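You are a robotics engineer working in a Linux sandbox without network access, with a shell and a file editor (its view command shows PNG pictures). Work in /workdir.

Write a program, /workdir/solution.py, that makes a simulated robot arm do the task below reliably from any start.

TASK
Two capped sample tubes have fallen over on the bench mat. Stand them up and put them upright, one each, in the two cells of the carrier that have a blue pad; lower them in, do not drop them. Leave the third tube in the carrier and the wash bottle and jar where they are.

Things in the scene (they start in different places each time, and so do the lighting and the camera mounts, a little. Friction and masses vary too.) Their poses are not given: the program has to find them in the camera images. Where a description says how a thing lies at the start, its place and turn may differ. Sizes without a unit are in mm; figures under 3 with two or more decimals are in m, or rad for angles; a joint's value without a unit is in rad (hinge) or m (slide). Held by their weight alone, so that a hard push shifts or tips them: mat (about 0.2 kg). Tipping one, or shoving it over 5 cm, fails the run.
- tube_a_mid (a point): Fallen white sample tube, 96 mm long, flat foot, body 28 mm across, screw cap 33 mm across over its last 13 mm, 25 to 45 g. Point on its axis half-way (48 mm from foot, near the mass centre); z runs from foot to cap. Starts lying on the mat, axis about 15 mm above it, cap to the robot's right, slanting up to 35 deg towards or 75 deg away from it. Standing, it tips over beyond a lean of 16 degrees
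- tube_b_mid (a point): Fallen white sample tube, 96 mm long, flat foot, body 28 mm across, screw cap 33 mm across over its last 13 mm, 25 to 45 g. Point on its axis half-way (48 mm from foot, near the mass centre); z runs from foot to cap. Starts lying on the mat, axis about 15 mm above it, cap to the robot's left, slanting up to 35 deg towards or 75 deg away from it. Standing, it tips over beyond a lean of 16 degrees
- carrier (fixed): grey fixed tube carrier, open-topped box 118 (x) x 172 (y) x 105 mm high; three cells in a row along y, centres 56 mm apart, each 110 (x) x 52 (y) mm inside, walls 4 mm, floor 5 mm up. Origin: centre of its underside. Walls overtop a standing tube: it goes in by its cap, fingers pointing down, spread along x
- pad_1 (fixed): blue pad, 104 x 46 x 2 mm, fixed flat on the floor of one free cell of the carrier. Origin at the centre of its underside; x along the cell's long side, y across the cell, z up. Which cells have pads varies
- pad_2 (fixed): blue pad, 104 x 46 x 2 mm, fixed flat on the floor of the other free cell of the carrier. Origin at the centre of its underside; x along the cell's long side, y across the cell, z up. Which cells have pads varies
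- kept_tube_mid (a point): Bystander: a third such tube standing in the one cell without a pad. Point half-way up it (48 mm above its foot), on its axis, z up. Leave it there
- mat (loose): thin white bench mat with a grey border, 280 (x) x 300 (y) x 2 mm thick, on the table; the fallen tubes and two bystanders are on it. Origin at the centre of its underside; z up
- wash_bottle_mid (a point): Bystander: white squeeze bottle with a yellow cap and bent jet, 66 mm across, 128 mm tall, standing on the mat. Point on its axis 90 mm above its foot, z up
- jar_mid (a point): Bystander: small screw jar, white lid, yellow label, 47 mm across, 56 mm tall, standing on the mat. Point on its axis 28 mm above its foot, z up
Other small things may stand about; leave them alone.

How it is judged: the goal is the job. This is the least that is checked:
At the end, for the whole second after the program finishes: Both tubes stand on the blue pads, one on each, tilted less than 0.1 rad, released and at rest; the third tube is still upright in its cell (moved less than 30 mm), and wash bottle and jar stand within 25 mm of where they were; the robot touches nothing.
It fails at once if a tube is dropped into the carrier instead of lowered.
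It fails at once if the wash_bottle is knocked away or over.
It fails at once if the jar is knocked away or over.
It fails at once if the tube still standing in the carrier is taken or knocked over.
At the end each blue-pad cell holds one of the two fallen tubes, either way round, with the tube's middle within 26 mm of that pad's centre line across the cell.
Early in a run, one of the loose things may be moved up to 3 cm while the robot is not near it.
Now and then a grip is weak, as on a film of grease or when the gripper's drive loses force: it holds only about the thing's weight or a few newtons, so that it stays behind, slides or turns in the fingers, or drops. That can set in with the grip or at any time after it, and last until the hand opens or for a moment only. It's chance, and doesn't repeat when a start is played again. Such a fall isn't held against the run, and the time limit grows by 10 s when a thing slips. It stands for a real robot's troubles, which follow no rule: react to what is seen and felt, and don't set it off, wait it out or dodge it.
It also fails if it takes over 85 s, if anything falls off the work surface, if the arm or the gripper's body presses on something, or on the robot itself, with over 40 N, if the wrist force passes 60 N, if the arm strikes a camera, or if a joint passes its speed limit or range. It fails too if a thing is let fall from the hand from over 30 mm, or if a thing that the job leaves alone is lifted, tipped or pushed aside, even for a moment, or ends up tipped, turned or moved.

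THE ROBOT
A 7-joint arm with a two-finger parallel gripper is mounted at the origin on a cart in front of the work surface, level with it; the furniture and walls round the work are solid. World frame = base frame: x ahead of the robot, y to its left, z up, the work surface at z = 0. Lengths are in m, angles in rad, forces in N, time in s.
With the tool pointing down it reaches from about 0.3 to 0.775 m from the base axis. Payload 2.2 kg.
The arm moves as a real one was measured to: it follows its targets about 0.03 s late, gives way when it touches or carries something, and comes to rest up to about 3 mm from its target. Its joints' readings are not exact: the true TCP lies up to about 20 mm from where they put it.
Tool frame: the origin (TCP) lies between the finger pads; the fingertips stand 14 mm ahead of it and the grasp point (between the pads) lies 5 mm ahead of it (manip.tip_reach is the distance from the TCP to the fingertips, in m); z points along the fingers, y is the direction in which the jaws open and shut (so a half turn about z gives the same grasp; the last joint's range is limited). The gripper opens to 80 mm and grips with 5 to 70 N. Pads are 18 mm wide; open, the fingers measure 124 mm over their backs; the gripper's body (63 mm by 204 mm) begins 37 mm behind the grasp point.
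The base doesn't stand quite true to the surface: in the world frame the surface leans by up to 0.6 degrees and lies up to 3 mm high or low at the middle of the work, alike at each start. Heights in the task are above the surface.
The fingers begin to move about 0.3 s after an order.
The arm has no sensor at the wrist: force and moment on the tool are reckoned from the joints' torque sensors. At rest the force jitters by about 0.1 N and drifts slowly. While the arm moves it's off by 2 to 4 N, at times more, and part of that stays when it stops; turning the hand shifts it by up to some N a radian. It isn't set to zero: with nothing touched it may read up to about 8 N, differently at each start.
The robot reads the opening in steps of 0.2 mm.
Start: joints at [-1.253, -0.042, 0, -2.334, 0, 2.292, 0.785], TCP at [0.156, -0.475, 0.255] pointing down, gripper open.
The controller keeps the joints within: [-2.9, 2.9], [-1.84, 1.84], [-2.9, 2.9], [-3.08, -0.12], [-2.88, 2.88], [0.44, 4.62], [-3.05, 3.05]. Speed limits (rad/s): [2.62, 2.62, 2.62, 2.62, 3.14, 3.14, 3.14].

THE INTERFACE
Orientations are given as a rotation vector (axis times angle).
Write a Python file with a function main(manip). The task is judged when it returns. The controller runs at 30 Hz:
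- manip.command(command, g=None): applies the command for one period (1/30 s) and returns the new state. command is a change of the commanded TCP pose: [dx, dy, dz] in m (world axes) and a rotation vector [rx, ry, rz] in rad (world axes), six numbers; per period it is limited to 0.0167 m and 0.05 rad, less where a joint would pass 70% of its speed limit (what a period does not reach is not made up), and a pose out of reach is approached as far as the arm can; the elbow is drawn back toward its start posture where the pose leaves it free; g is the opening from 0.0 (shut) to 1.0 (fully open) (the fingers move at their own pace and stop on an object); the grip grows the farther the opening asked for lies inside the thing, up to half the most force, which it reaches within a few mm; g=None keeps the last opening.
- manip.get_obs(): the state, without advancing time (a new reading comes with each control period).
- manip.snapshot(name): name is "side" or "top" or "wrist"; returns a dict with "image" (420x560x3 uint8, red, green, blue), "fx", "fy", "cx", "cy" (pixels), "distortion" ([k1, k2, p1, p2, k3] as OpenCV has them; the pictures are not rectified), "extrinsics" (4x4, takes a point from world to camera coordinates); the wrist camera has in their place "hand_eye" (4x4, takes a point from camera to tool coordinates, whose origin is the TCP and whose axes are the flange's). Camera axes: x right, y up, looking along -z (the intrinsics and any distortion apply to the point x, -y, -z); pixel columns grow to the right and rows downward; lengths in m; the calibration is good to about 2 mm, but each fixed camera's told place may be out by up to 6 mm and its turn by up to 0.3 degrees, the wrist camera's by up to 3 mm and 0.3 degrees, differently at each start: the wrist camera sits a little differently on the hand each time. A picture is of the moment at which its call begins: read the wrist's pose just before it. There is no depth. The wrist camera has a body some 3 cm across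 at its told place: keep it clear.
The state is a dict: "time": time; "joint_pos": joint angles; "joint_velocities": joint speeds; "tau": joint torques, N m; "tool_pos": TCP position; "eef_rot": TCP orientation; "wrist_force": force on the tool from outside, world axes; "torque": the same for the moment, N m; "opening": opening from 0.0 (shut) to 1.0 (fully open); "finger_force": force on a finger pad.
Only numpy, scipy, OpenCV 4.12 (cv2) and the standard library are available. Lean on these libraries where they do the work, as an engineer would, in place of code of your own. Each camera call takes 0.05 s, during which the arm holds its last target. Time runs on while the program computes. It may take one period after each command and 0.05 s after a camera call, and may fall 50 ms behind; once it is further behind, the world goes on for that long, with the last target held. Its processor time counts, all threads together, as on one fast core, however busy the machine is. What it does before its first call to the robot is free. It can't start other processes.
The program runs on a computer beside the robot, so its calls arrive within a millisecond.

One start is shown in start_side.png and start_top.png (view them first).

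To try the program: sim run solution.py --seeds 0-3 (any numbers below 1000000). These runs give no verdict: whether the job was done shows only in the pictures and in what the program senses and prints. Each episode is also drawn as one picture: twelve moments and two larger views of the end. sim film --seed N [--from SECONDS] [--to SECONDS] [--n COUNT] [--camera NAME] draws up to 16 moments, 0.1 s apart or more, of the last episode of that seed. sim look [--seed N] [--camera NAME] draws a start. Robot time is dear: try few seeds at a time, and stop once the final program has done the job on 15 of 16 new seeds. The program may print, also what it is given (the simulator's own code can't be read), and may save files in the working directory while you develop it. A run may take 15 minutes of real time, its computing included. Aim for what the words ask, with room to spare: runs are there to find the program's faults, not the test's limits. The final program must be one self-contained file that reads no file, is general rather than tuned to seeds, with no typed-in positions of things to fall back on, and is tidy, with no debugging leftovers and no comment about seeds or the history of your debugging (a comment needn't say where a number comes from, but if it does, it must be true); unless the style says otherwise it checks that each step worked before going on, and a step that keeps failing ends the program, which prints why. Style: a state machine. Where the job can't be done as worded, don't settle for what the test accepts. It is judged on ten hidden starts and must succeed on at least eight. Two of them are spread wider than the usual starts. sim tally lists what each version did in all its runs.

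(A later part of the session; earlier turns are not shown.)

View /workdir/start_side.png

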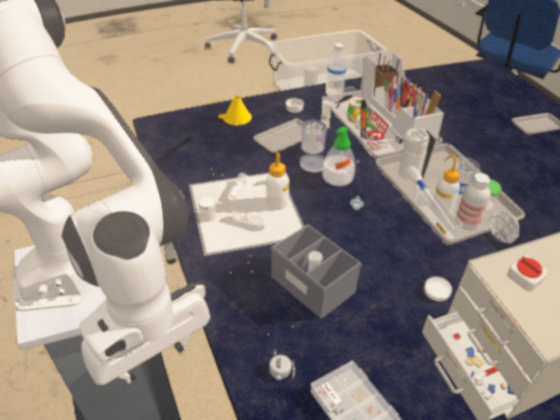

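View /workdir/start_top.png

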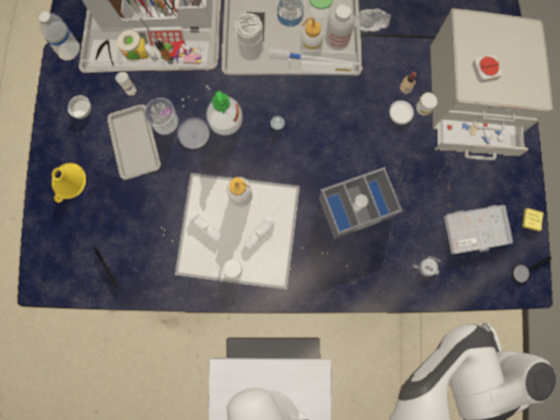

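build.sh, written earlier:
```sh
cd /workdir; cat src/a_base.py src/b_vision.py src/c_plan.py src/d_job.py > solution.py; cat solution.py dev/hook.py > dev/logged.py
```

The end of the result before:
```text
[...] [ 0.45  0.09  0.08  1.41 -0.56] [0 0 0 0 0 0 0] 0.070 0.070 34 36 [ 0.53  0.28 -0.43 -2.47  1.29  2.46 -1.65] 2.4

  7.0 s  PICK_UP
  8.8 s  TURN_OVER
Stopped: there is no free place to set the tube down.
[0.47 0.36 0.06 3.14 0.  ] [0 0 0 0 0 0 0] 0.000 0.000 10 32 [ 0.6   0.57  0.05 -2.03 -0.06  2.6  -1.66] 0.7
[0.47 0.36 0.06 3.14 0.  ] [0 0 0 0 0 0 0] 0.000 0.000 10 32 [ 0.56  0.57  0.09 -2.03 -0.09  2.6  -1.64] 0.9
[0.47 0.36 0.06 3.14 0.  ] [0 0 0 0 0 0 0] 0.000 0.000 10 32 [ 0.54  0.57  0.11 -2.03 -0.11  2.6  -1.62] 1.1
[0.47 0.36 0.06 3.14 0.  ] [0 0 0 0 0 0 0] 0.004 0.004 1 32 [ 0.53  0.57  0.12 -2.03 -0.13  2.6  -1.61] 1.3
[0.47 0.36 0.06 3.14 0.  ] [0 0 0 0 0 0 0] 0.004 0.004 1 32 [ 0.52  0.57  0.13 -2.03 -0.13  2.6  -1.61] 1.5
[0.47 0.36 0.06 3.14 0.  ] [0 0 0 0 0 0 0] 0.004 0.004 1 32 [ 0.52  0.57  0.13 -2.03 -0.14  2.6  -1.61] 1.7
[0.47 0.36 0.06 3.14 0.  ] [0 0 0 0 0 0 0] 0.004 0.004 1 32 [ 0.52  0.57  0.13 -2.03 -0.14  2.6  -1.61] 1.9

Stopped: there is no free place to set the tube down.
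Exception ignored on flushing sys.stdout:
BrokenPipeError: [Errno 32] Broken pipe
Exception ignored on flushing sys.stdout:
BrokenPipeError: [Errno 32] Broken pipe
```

```bash
cd /workdir; python3 - <<'E'
import sys;sys.path.insert(0,'dev');from ed import F
f=F('c_plan.py')
f.cut("SAFE_JOINTS =","ARM_SPHERES",'''SAFE_JOINTS = np.array([[-2.6, -1.2, -2.6, -2.97, -2.72, 1.05, -2.93],
                        [2.6, 1.6, 2.6, -0.5, 2.72, 4.2, 2.93]])
EASY_JOINTS = np.array([[-1.6, -0.6, -0.8, -2.8, -2.3, 1.35, -2.7],
                        [1.6, 1.3, 0.8, -0.9, 2.3, 3.4, 2.7]])
''')
f.cut('''        """The cost of coming near''','''\n\ndef predict''','''        """The cost of leaving the joints' easy ranges, in seconds."""
        return 3 * np.abs(self.joints - self.joints.clip(*EASY_JOINTS)).max(0).sum(-1)
''')
f.cut("        gap = np.minimum(gaps, self.hand_gap(sunk","        if not allowed.any",'''        gaps = np.minimum(gaps, self.hand_gap(sunk, shape))
        # Rising out of a tight place may be tight itself.
        allowed = ((gaps.min(0) >= gaps[0].clip(0, LEAST_GAP / 3))
                   & (gaps[paths.arrivals[1]:].min(0) >= LEAST_GAP))
        cost = paths.times[-1] + paths.strain + crowding(gaps.min(0).clip(LEAST_GAP))
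''')
f.r('''        gaps = np.array([self.hand_gap(runs[:, i], self.shape(grip.opening)).min()
                         for i, grip in enumerate(grips)])''','''        gaps = np.array([min(self.hand_gap(runs[:, i], self.shape(grip.opening)).min(),
                             self.hand_gap(runs[:, i], held_points(grip.held)).min() + 0.01)
                         for i, grip in enumerate(grips)])''')
f.r("+ paths.times[-1] + crowding(gaps)","+ paths.times[-1] + paths.strain + crowding(gaps)")
f.cut("        gap = self.gaps(paths, self.body)[paths.arrivals[2]:].min(0).clip","\n    def set_down",'''        gap = self.gaps(paths, self.body)[paths.arrivals[2]:].min(0)
        return grips[np.argsort(paths.times[-1] + paths.strain + crowding(gap))]
''').r("Those of the two grips on a standing tube's cap with which it gets to its cell best.","The two grips on a standing tube's cap, the better one for getting to its cell first.")
f.r("+ np.linalg.norm(spots[:, :2] - carrier[:2], axis=1) / SPEED)","+ upright * np.linalg.norm(spots[:, :2] - carrier[:2], axis=1) / SPEED\n                 + 10 * np.maximum(np.abs(reach - 0.53) - 0.05, 0))")
f.cut("        gap = np.minimum.reduce([\n","        turning =",'''        if upright:
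            next_grips = [hand_pose(spots[usable] + CAP_GRIP * UP, yaw, 0) for yaw in cell_yaws(carrier)]
            next_gap = self.hand_gap(np.array(next_grips), shape).min(0).repeat(len(yaws))
        else:
            cap_yaws = hands[:, 3] + np.pi * (held.axis[0] < 0)
            next_gap = self.hand_gap(hand_pose(spots[which], cap_yaws, 0.55), shape[::2])
        gap = np.minimum.reduce([next_gap, self.hand_gap(hands, shape[::2]),
                                 self.hand_gap(backed_off(hands, RETREAT), shape[1::2])])
''')
f.r("*product((0, -20), (-0.02, 0), (0, 18, -18, 36, -36))","*product((0, -20, -35), (-0.028, 0), (0, 18, -18, 36, -36))")
f.r("            if apply(hand_frame(hand), self.body)[:, 2].min() > BENCH_GAP:","            clear_of_palm = held_points(held)[:, 2].min() > -0.029\n            if clear_of_palm and apply(hand_frame(hand), self.body)[:, 2].min() > BENCH_GAP:")
f.w()
f=F('d_job.py')
f.r('''    def must_travel(self, goals):
        if not self.travel(goals):''','''    def must_travel(self, *choices):
        if not any(self.travel(goals) for goals in choices):''').r("self.must_travel(shifted(grips","self.must_travel(*shifted(grips").w()
E
sh dev/build.sh; timeout 400 python3 dev/synth.py 0 140;  timeout 900 sim run dev/logged.py --seeds 2,32,9
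```

```text
0 63.3 6 (8 13 sk24 gap28) (8 13 sk0 gap36) (15 40 sk0 gap36) (32 13 sk0 gap56) ok
3 55.0 5 (32 13 sk36 gap17) (-20 -28 sk18 gap25) (15 13 sk0 gap70) ok
9 55.2 5 (-0 -28 sk18 gap19) (-15 40 sk0 gap31) (35 40 sk0 gap88) ok
19 28.6 2 none (25 13 sk12 gap39) none none none none Stopped: APPROACH keeps failing: there is no room to grip this tube.
32 54.1 5 (35 40 sk0 gap30) (-8 13 sk36 gap22) (-45 40 sk0 gap41) ok
43 29.3 2 none (32 13 sk36 gap36) none none none none Stopped: APPROACH keeps failing: there is no room to grip this tube.
46 65.3 6 (0 -28 sk18 gap32) (15 13 sk0 gap39) (8 13 sk36 gap32) (35 40 sk0 gap33) ok
48 58.2 5 (32 13 sk36 gap46) (8 13 sk12 gap24) (25 13 sk0 gap60) ok
61 54.3 5 (-32 13 sk36 gap25) (0 -28 sk18 gap24) (32 13 sk0 gap42) ok
71 57.2 5 (-0 -28 sk18 gap25) (15 13 sk24 gap28) (35 40 sk0 gap45) ok
92 55.7 5 (8 13 sk0 gap26) (32 13 sk0 gap45) (35 40 sk0 gap84) ok
108 56.5 5 (25 40 sk0 gap36) (15 13 sk0 gap37) (35 40 sk0 gap48) ok
120 54.7 5 (-0 -28 sk18 gap28) (-32 13 sk24 gap31) (35 40 sk0 gap81) ok
122 55.0 5 (8 13 sk36 gap20) (-15 13 sk0 gap36) (-32 13 sk0 gap53) ok
124 56.9 5 (32 13 sk12 gap38) (8 13 sk0 gap44) (32 13 sk0 gap61) ok
135 57.6 5 (32 13 sk24 gap37) (0 -28 sk36 gap28) (15 13 sk0 gap67) ok
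137 63.1 6 (8 13 sk36 gap40) (8 13 sk0 gap63) (32 13 sk0 gap36) (32 13 sk24 gap29) ok
ok 103 105 [44.12 46.   55.   65.3 ]
seed 2: ran (7.78 s, 0.73 s of it while the program computed)
  peaks (forces smoothed over 0.04 s; joint_speed as a share of its limit): {'wrist_N': 4.12, 'joint_speed': 0.43}
  printed:
      0.5 s  READ_CARRIER
      2.0 s  SEARCH
               cands [0.27 0.38 0.33 0.22 0.17 0.14 0.13 0.11]
      3.4 s  INSPECT
               cands [0.21 0.38 0.09 0.08]
      4.5 s  APPROACH
    Traceback (most recent call last):
      File "/workdir/dev/logged.py", line 1476, in main
        try: _main(Proxy(m))
             ~~~~~^^^^^^^^^^
      File "/workdir/dev/logged.py", line 1438, in main
        Job(manip).run()
        ~~~~~~~~~~~~~~^^
      File "/workdir/dev/logged.py", line 1472, in run
        def run(s): JOB.append(s); _run(s)
                                   ~~~~^^^
      File "/workdir/dev/logged.py", line 1156, in run
        self.state = getattr(self, self.state.name.lower())()
                     ~~~~~~~~~~~~~~~~~~~~~~~~~~~~~~~~~~~~~~^^
      File "/workdir/dev/logged.py", line 1307, in approach
        seen = fit_lying_tube(view, self.tube.mid, self.tube.yaw)
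      File "/workdir/dev/logged.py", line 1460, in g
        elif JOB[0].state.name=='APPROACH': print('           lying q %.2f'%r.quality,((r.mid-a[0])*1e3).round(1),'goal',JOB[0].goal,'gap %.3f'%JOB[0].planner.hand_gap(JOB[0].goal,JOB[0].planner.shape(.056)))
                                                                                                                                                ~~~~~~~~~~~~~~~~~~~~~~~^^^^^^^^^^^^^^^^^^^^^^^^^^^^^^^^^^^^^^^^
      File "/workdir/dev/logged.py", line 834, in hand_gap
        return self.obstacles.clearance(apply(hand_frame(hands), shape)).min(-1)
                                              ~~~~~~~~~~^^^^^^^
      File "/workdir/dev/logged.py", line 110, in hand_frame
        yaw, pitch = hand[..., 3], hand[..., 4:5]
                     ~~~~^^^^^^^^
    TypeError: 'NoneType' object is not subscriptable
    
    data/r_a88d248e.pkl
seed 32: ran (8.84 s, 0.72 s of it while the program computed)
  peaks (forces smoothed over 0.04 s; joint_speed as a share of its limit): {'wrist_N': 4.11, 'joint_speed': 0.59}
  printed:
      0.5 s  READ_CARRIER
      2.0 s  SEARCH
               cands [0.34 0.23 0.23 0.31 0.15 0.14 0.1  0.1 ]
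      3.2 s  INSPECT
               cands [0.4  0.23 0.1  0.07]
      4.8 s  APPROACH
    Traceback (most recent call last):
      File "/workdir/dev/logged.py", line 1476, in main
        try: _main(Proxy(m))
             ~~~~~^^^^^^^^^^
      File "/workdir/dev/logged.py", line 1438, in main
        Job(manip).run()
        ~~~~~~~~~~~~~~^^
      File "/workdir/dev/logged.py", line 1472, in run
        def run(s): JOB.append(s); _run(s)
                                   ~~~~^^^
      File "/workdir/dev/logged.py", line 1156, in run
        self.state = getattr(self, self.state.name.lower())()
                     ~~~~~~~~~~~~~~~~~~~~~~~~~~~~~~~~~~~~~~^^
      File "/workdir/dev/logged.py", line 1307, in approach
        seen = fit_lying_tube(view, self.tube.mid, self.tube.yaw)
      File "/workdir/dev/logged.py", line 1460, in g
        elif JOB[0].state.name=='APPROACH': print('           lying q %.2f'%r.quality,((r.mid-a[0])*1e3).round(1),'goal',JOB[0].goal,'gap %.3f'%JOB[0].planner.hand_gap(JOB[0].goal,JOB[0].planner.shape(.056)))
                                                                                                                                                ~~~~~~~~~~~~~~~~~~~~~~~^^^^^^^^^^^^^^^^^^^^^^^^^^^^^^^^^^^^^^^^
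      File "/workdir/dev/logged.py", line 834, in hand_gap
        return self.obstacles.clearance(apply(hand_frame(hands), shape)).min(-1)
                                              ~~~~~~~~~~^^^^^^^
      File "/workdir/dev/logged.py", line 110, in hand_frame
        yaw, pitch = hand[..., 3], hand[..., 4:5]
                     ~~~~^^^^^^^^
    TypeError: 'NoneType' object is not subscriptable
    
    data/r_20a942ca.pkl
seed 9: ran (8.52 s, 0.7 s of it while the program computed)
  peaks (forces smoothed over 0.04 s; joint_speed as a share of its limit): {'wrist_N': 4.57, 'joint_speed': 0.55}
  printed:
      0.5 s  READ_CARRIER
      2.2 s  SEARCH
               cands [0.23 0.34 0.29 0.25 0.12 0.14 0.14 0.15]
      3.5 s  INSPECT
               cands [0.17 0.31 0.1  0.09]
      4.9 s  APPROACH
    Traceback (most recent call last):
      File "/workdir/dev/logged.py", line 1476, in main
        try: _main(Proxy(m))
             ~~~~~^^^^^^^^^^
      File "/workdir/dev/logged.py", line 1438, in main
        Job(manip).run()
        ~~~~~~~~~~~~~~^^
      File "/workdir/dev/logged.py", line 1472, in run
        def run(s): JOB.append(s); _run(s)
                                   ~~~~^^^
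      File "/workdir/dev/logged.py", line 1156, in run
        self.state = getattr(self, self.state.name.lower())()
                     ~~~~~~~~~~~~~~~~~~~~~~~~~~~~~~~~~~~~~~^^
      File "/workdir/dev/logged.py", line 1307, in approach
        seen = fit_lying_tube(view, self.tube.mid, self.tube.yaw)
      File "/workdir/dev/logged.py", line 1460, in g
        elif JOB[0].state.name=='APPROACH': print('           lying q %.2f'%r.quality,((r.mid-a[0])*1e3).round(1),'goal',JOB[0].goal,'gap %.3f'%JOB[0].planner.hand_gap(JOB[0].goal,JOB[0].planner.shape(.056)))
                                                                                                                                                ~~~~~~~~~~~~~~~~~~~~~~~^^^^^^^^^^^^^^^^^^^^^^^^^^^^^^^^^^^^^^^^
      File "/workdir/dev/logged.py", line 834, in hand_gap
        return self.obstacles.clearance(apply(hand_frame(hands), shape)).min(-1)
                                              ~~~~~~~~~~^^^^^^^
      File "/workdir/dev/logged.py", line 110, in hand_frame
        yaw, pitch = hand[..., 3], hand[..., 4:5]
                     ~~~~^^^^^^^^
    TypeError: 'NoneType' object is not subscriptable
    
    data/r_b69b4a86.pkl
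seed 2 drawn, picture: /workdir/pics/film_16_2.png
seed 9 drawn, picture: /workdir/pics/film_16_9.png
seed 32 drawn, picture: /workdir/pics/film_16_32.png
3 run
```

```bash
cd /workdir; python3 - <<'E'
s=open('dev/hook.py').read()
s=s.replace(",'goal',JOB[0].goal,'gap %.3f'%JOB[0].planner.hand_gap(JOB[0].goal,JOB[0].planner.shape(.056)))",")")
s=s.replace("_td=Arm","""_g=Planner.grasp
def gr(s,*a):
    p=_g(s,*a)
    if p: print('           grip lean %.0f along %.0f skew %.0f gap %d yaw %.2f'%(np.degrees(p.hand[4]),1e3*(p.hand[:3]-a[2].mid)@a[2].axis,(p.opening-.056)*1500,1e3*s.hand_gap(p.hand,s.shape(p.opening)),p.hand[3]))
    return p
Planner.grasp=gr
_td=Arm""")
open('dev/hook.py','w').write(s)
E
sh dev/build.sh; timeout 900 sim run dev/logged.py --seeds 2
```

```text
seed 2: ran (53.3 s, 2.12 s of it while the program computed)
  peaks (forces smoothed over 0.04 s; joint_speed as a share of its limit): {'wrist_N': 5.87, 'joint_speed': 0.6}
  printed:
      0.5 s  READ_CARRIER
      2.0 s  SEARCH
               cands [0.27 0.38 0.33 0.22 0.17 0.13 0.08 0.1 ]
      3.4 s  INSPECT
               cands [0.22 0.37 0.08 0.08]
      4.6 s  APPROACH
               grip lean 32 along 13 skew 0 gap 40 yaw -1.39
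               lying q 0.42 [-4.7 -0.7  0. ]
      6.9 s  PICK_UP
      8.7 s  TURN_OVER
               held q 0.24 dpitch -1.0 [-3.9  3.2  5.7] F 34.7 w 26.5
               held q 0.25 dpitch -1.1 [-2.6  3.4  4.6] F 34.7 w 26.5
             the tube has moved in the fingers
     13.1 s  TURN_OVER
               held q 0.20 dpitch 1.3 [-1.3 -1.   3.1] F 34.7 w 26.5
               held q 0.23 dpitch 13.7 [-12.4  -0.6  29.5] F 34.7 w 26.5
     13.8 s  SET_DOWN
               touch True cmd dz -5.8 true [-0.1 -0.3 -2.4] [ 0.458 -0.116  0.067  1.047 -1.   ] [-0.75  0.45  0.22 -2.34  1.29  2.18 -1.94]
               held q 0.24 dpitch -0.1 [-0.6  0.2  0.8] F 34.8 w 26.5
               held q 0.24 dpitch 30.5 [ 1.   0.1 32.7] F 34.8 w 26.5
     16.0 s  GRIP_CAP
               standing q 0.62 [-0.8  2.4 -0. ]
     19.4 s  CARRY
               held q 0.33 dpitch 1.4 [-4.3 -0.8  7.3] F 35.0 w 30.7
     21.0 s  INSERT
               touch True cmd dz -9.4 true [-0.7 -0.6 -6.4] [ 0.612 -0.289  0.103  1.22   0.025] [-0.42  0.66 -0.02 -1.7  -0.01  2.39 -0.86]
               held q 0.16 dpitch -4.8 [ 1.6  1.7 -9.6] F 35.0 w 30.7
               held q 0.36 dpitch -34.7 [-21.9   2.2  -3.9] F 35.0 w 30.7
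             the tube does not rest squarely on the pad
     23.8 s  CARRY
               held q 0.30 dpitch 12.5 [ 8.6 -0.   1.2] F 35.0 w 30.7
               held q 0.37 dpitch 26.5 [19.5 -1.3 -0.4] F 35.0 w 30.7
     25.3 s  INSERT
               touch True cmd dz -7.0 true [-0.6 -0.6 -3.3] [ 0.609 -0.292  0.099  1.221 -0.118] [-0.54  0.66  0.09 -1.69  0.09  2.36 -0.98]
               held q 0.32 dpitch -12.3 [-11.    1.6  -1.1] F 35.0 w 30.7
             the tube does not rest squarely on the pad
     28.2 s  CARRY
               held q 0.38 dpitch 11.2 [12.6 -2.1 -0.3] F 35.0 w 30.7
     29.7 s  INSERT
               touch True cmd dz -4.6 true [-0.6 -0.6 -1.7] [ 0.609 -0.294  0.097  1.221 -0.138] [-0.55  0.67  0.09 -1.68  0.11  2.36 -1.  ]
               held q 0.30 dpitch -6.5 [-3.2  1.  -1.7] F 35.0 w 30.7
               held q 0.30 dpitch -6.8 [-3.2  1.  -1.9] F 35.0 w 30.7
     32.8 s  CHECK_CELLS
               standing q 0.60 [-2.5 -1.6 -0. ]
     33.9 s  SEARCH
               cands [0.33 0.22 0.17 0.13 0.14 0.12 0.08 0.11]
     35.7 s  INSPECT
               cands [0.36 0.19 0.1  0.08]
     36.8 s  APPROACH
               grip lean 25 along 13 skew 36 gap 25 yaw 1.45
               lying q 0.38 [ 2.  -1.8  0. ]
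     39.1 s  PICK_UP
     41.0 s  TURN_OVER
             the grip has gone weak
     41.4 s  RECOVER
     42.4 s  INSPECT
               cands [0.38 0.19 0.11 0.08]
     44.2 s  APPROACH
               grip lean 15 along 40 skew 0 gap 30 yaw 1.45
               lying q 0.40 [-0.1 -0.7  0. ]
     45.6 s  PICK_UP
     47.3 s  TURN_OVER
               held q 0.14 dpitch 0.0 [-1.1  1.6  3.9] F 35.0 w 30.7
               held q 0.20 dpitch 28.2 [-12.2   0.1  47.8] F 35.0 w 30.7
             the tube has moved in the fingers
     50.2 s  TURN_OVER
               held q 0.22 dpitch -0.6 [-4.9  0.8  3.7] F 35.0 w 30.7
               held q 0.23 dpitch -0.5 [-22.9   0.4  21.5] F 35.0 w 30.7
             the tube has moved in the fingers
     51.2 s  TURN_OVER
               held q 0.22 dpitch 0.3 [ 5.  -0.5 -4.5] F 35.0 w 30.7
               held q 0.23 dpitch 0.3 [-18.5  -1.3  18.7] F 35.0 w 30.7
             the tube has moved in the fingers
    Stopped: TURN_OVER keeps failing: the tube has moved in the fingers.
    data/r_a88d248e.pkl
seed 2 drawn, picture: /workdir/pics/film_17_2.png
1 run
```

```bash
cd /workdir; cp data/r_a88d248e.pkl data/held1.pkl; python3 dev/show.py data/held1.pkl 4 60; python3 dev/trace.py data/held1.pkl 40.5 41.3; python3 -c "
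import pickle;R=pickle.load(open('data/held1.pkl','rb'));print((R['cal'][:19]*1e3).round(1))"
```

View /workdir/pics/m.png

```text
40.52 PICK_U [586.8 189.1  20.9] [ 0.6 -1.4  0.3] [-3.2  0.7 -4.7] w70.8 F0.0
40.56 PICK_U [586.8 189.1  20.9] [ 0.6 -1.3  0.3] [-3.   0.7 -4.7] w67.6 F0.0
40.59 PICK_U [586.8 189.1  20.9] [ 0.5 -1.2  0.3] [-3.   0.8 -4.8] w64.3 F0.0
40.62 PICK_U [586.8 189.1  20.9] [ 0.5 -1.2  0.3] [-3.1  0.9 -4.7] w61.1 F0.0
40.66 PICK_U [586.8 189.1  20.9] [ 0.5 -1.1  0.3] [-3.3  0.9 -4.8] w57.9 F0.1
40.69 PICK_U [586.8 189.1  20.9] [ 0.4 -1.1  0.3] [-3.2  0.9 -4.7] w54.4 F0.0
40.73 PICK_U [586.8 189.1  20.9] [ 0.4 -1.1  0.3] [-3.3  0.8 -4.8] w51.2 F0.0
40.76 PICK_U [586.8 189.1  20.9] [ 0.4 -1.1  0.4] [-3.2  1.  -4.7] w47.8 F0.0
40.79 PICK_U [586.8 189.1  20.9] [ 0.5 -1.1  0.4] [-3.1  1.  -4.7] w44.5 F0.4
40.83 PICK_U [586.8 189.1  20.9] [ 0.5 -1.2  0.4] [-3.   1.  -4.7] w41.3 F0.3
40.86 PICK_U [586.8 189.1  20.9] [ 0.5 -1.2  0.5] [-3.1  0.9 -4.7] w37.9 F0.6
40.89 PICK_U [586.8 189.1  20.9] [ 0.6 -1.2  0.5] [-3.2  1.1 -4.7] w34.6 F1.7
40.92 PICK_U [586.8 189.1  20.9] [ 0.6 -1.3  0.5] [-3.1  1.1 -4.8] w31.9 F28.0
40.96 PICK_U [586.8 189.1  20.9] [ 0.5 -1.3  0.5] [-3.  1. -5.] w31.9 F27.9
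40.99 PICK_U [586.8 189.1  20.9] [ 0.5 -1.3  0.5] [-3.   1.1 -4.9] w31.9 F27.9
41.02 PICK_U [586.8 189.1  20.9] [ 0.4 -1.2  0.5] [-3.   1.1 -5.1] w31.9 F27.9
41.18 TURN_O [586.8 189.1  20.9] [ 0.3 -1.1  0.5] [-3.1  1.1 -5. ] w31.9 F27.8
41.22 TURN_O [586.8 189.2  21.1] [ 0.3 -1.1  0.5] [-2.8  1.  -4.8] w28.7 F0.1
41.25 TURN_O [586.9 189.3  21.6] [ 0.4 -1.3  0.3] [-2.9  1.  -4.8] w26.7 F19.7
41.28 TURN_O [586.9 189.6  22.2] [ 0.5 -1.5 -0.1] [-2.9  0.9 -5.1] w27.0 F9.5

[-2.8 13.1 -4.1 -6.4 -1.  -0.3 -0.4  0.  -0.   4.2  2.6 10.3 -0.  -0.6
  1.2  0.1  1.8  1.7  0.6]
```

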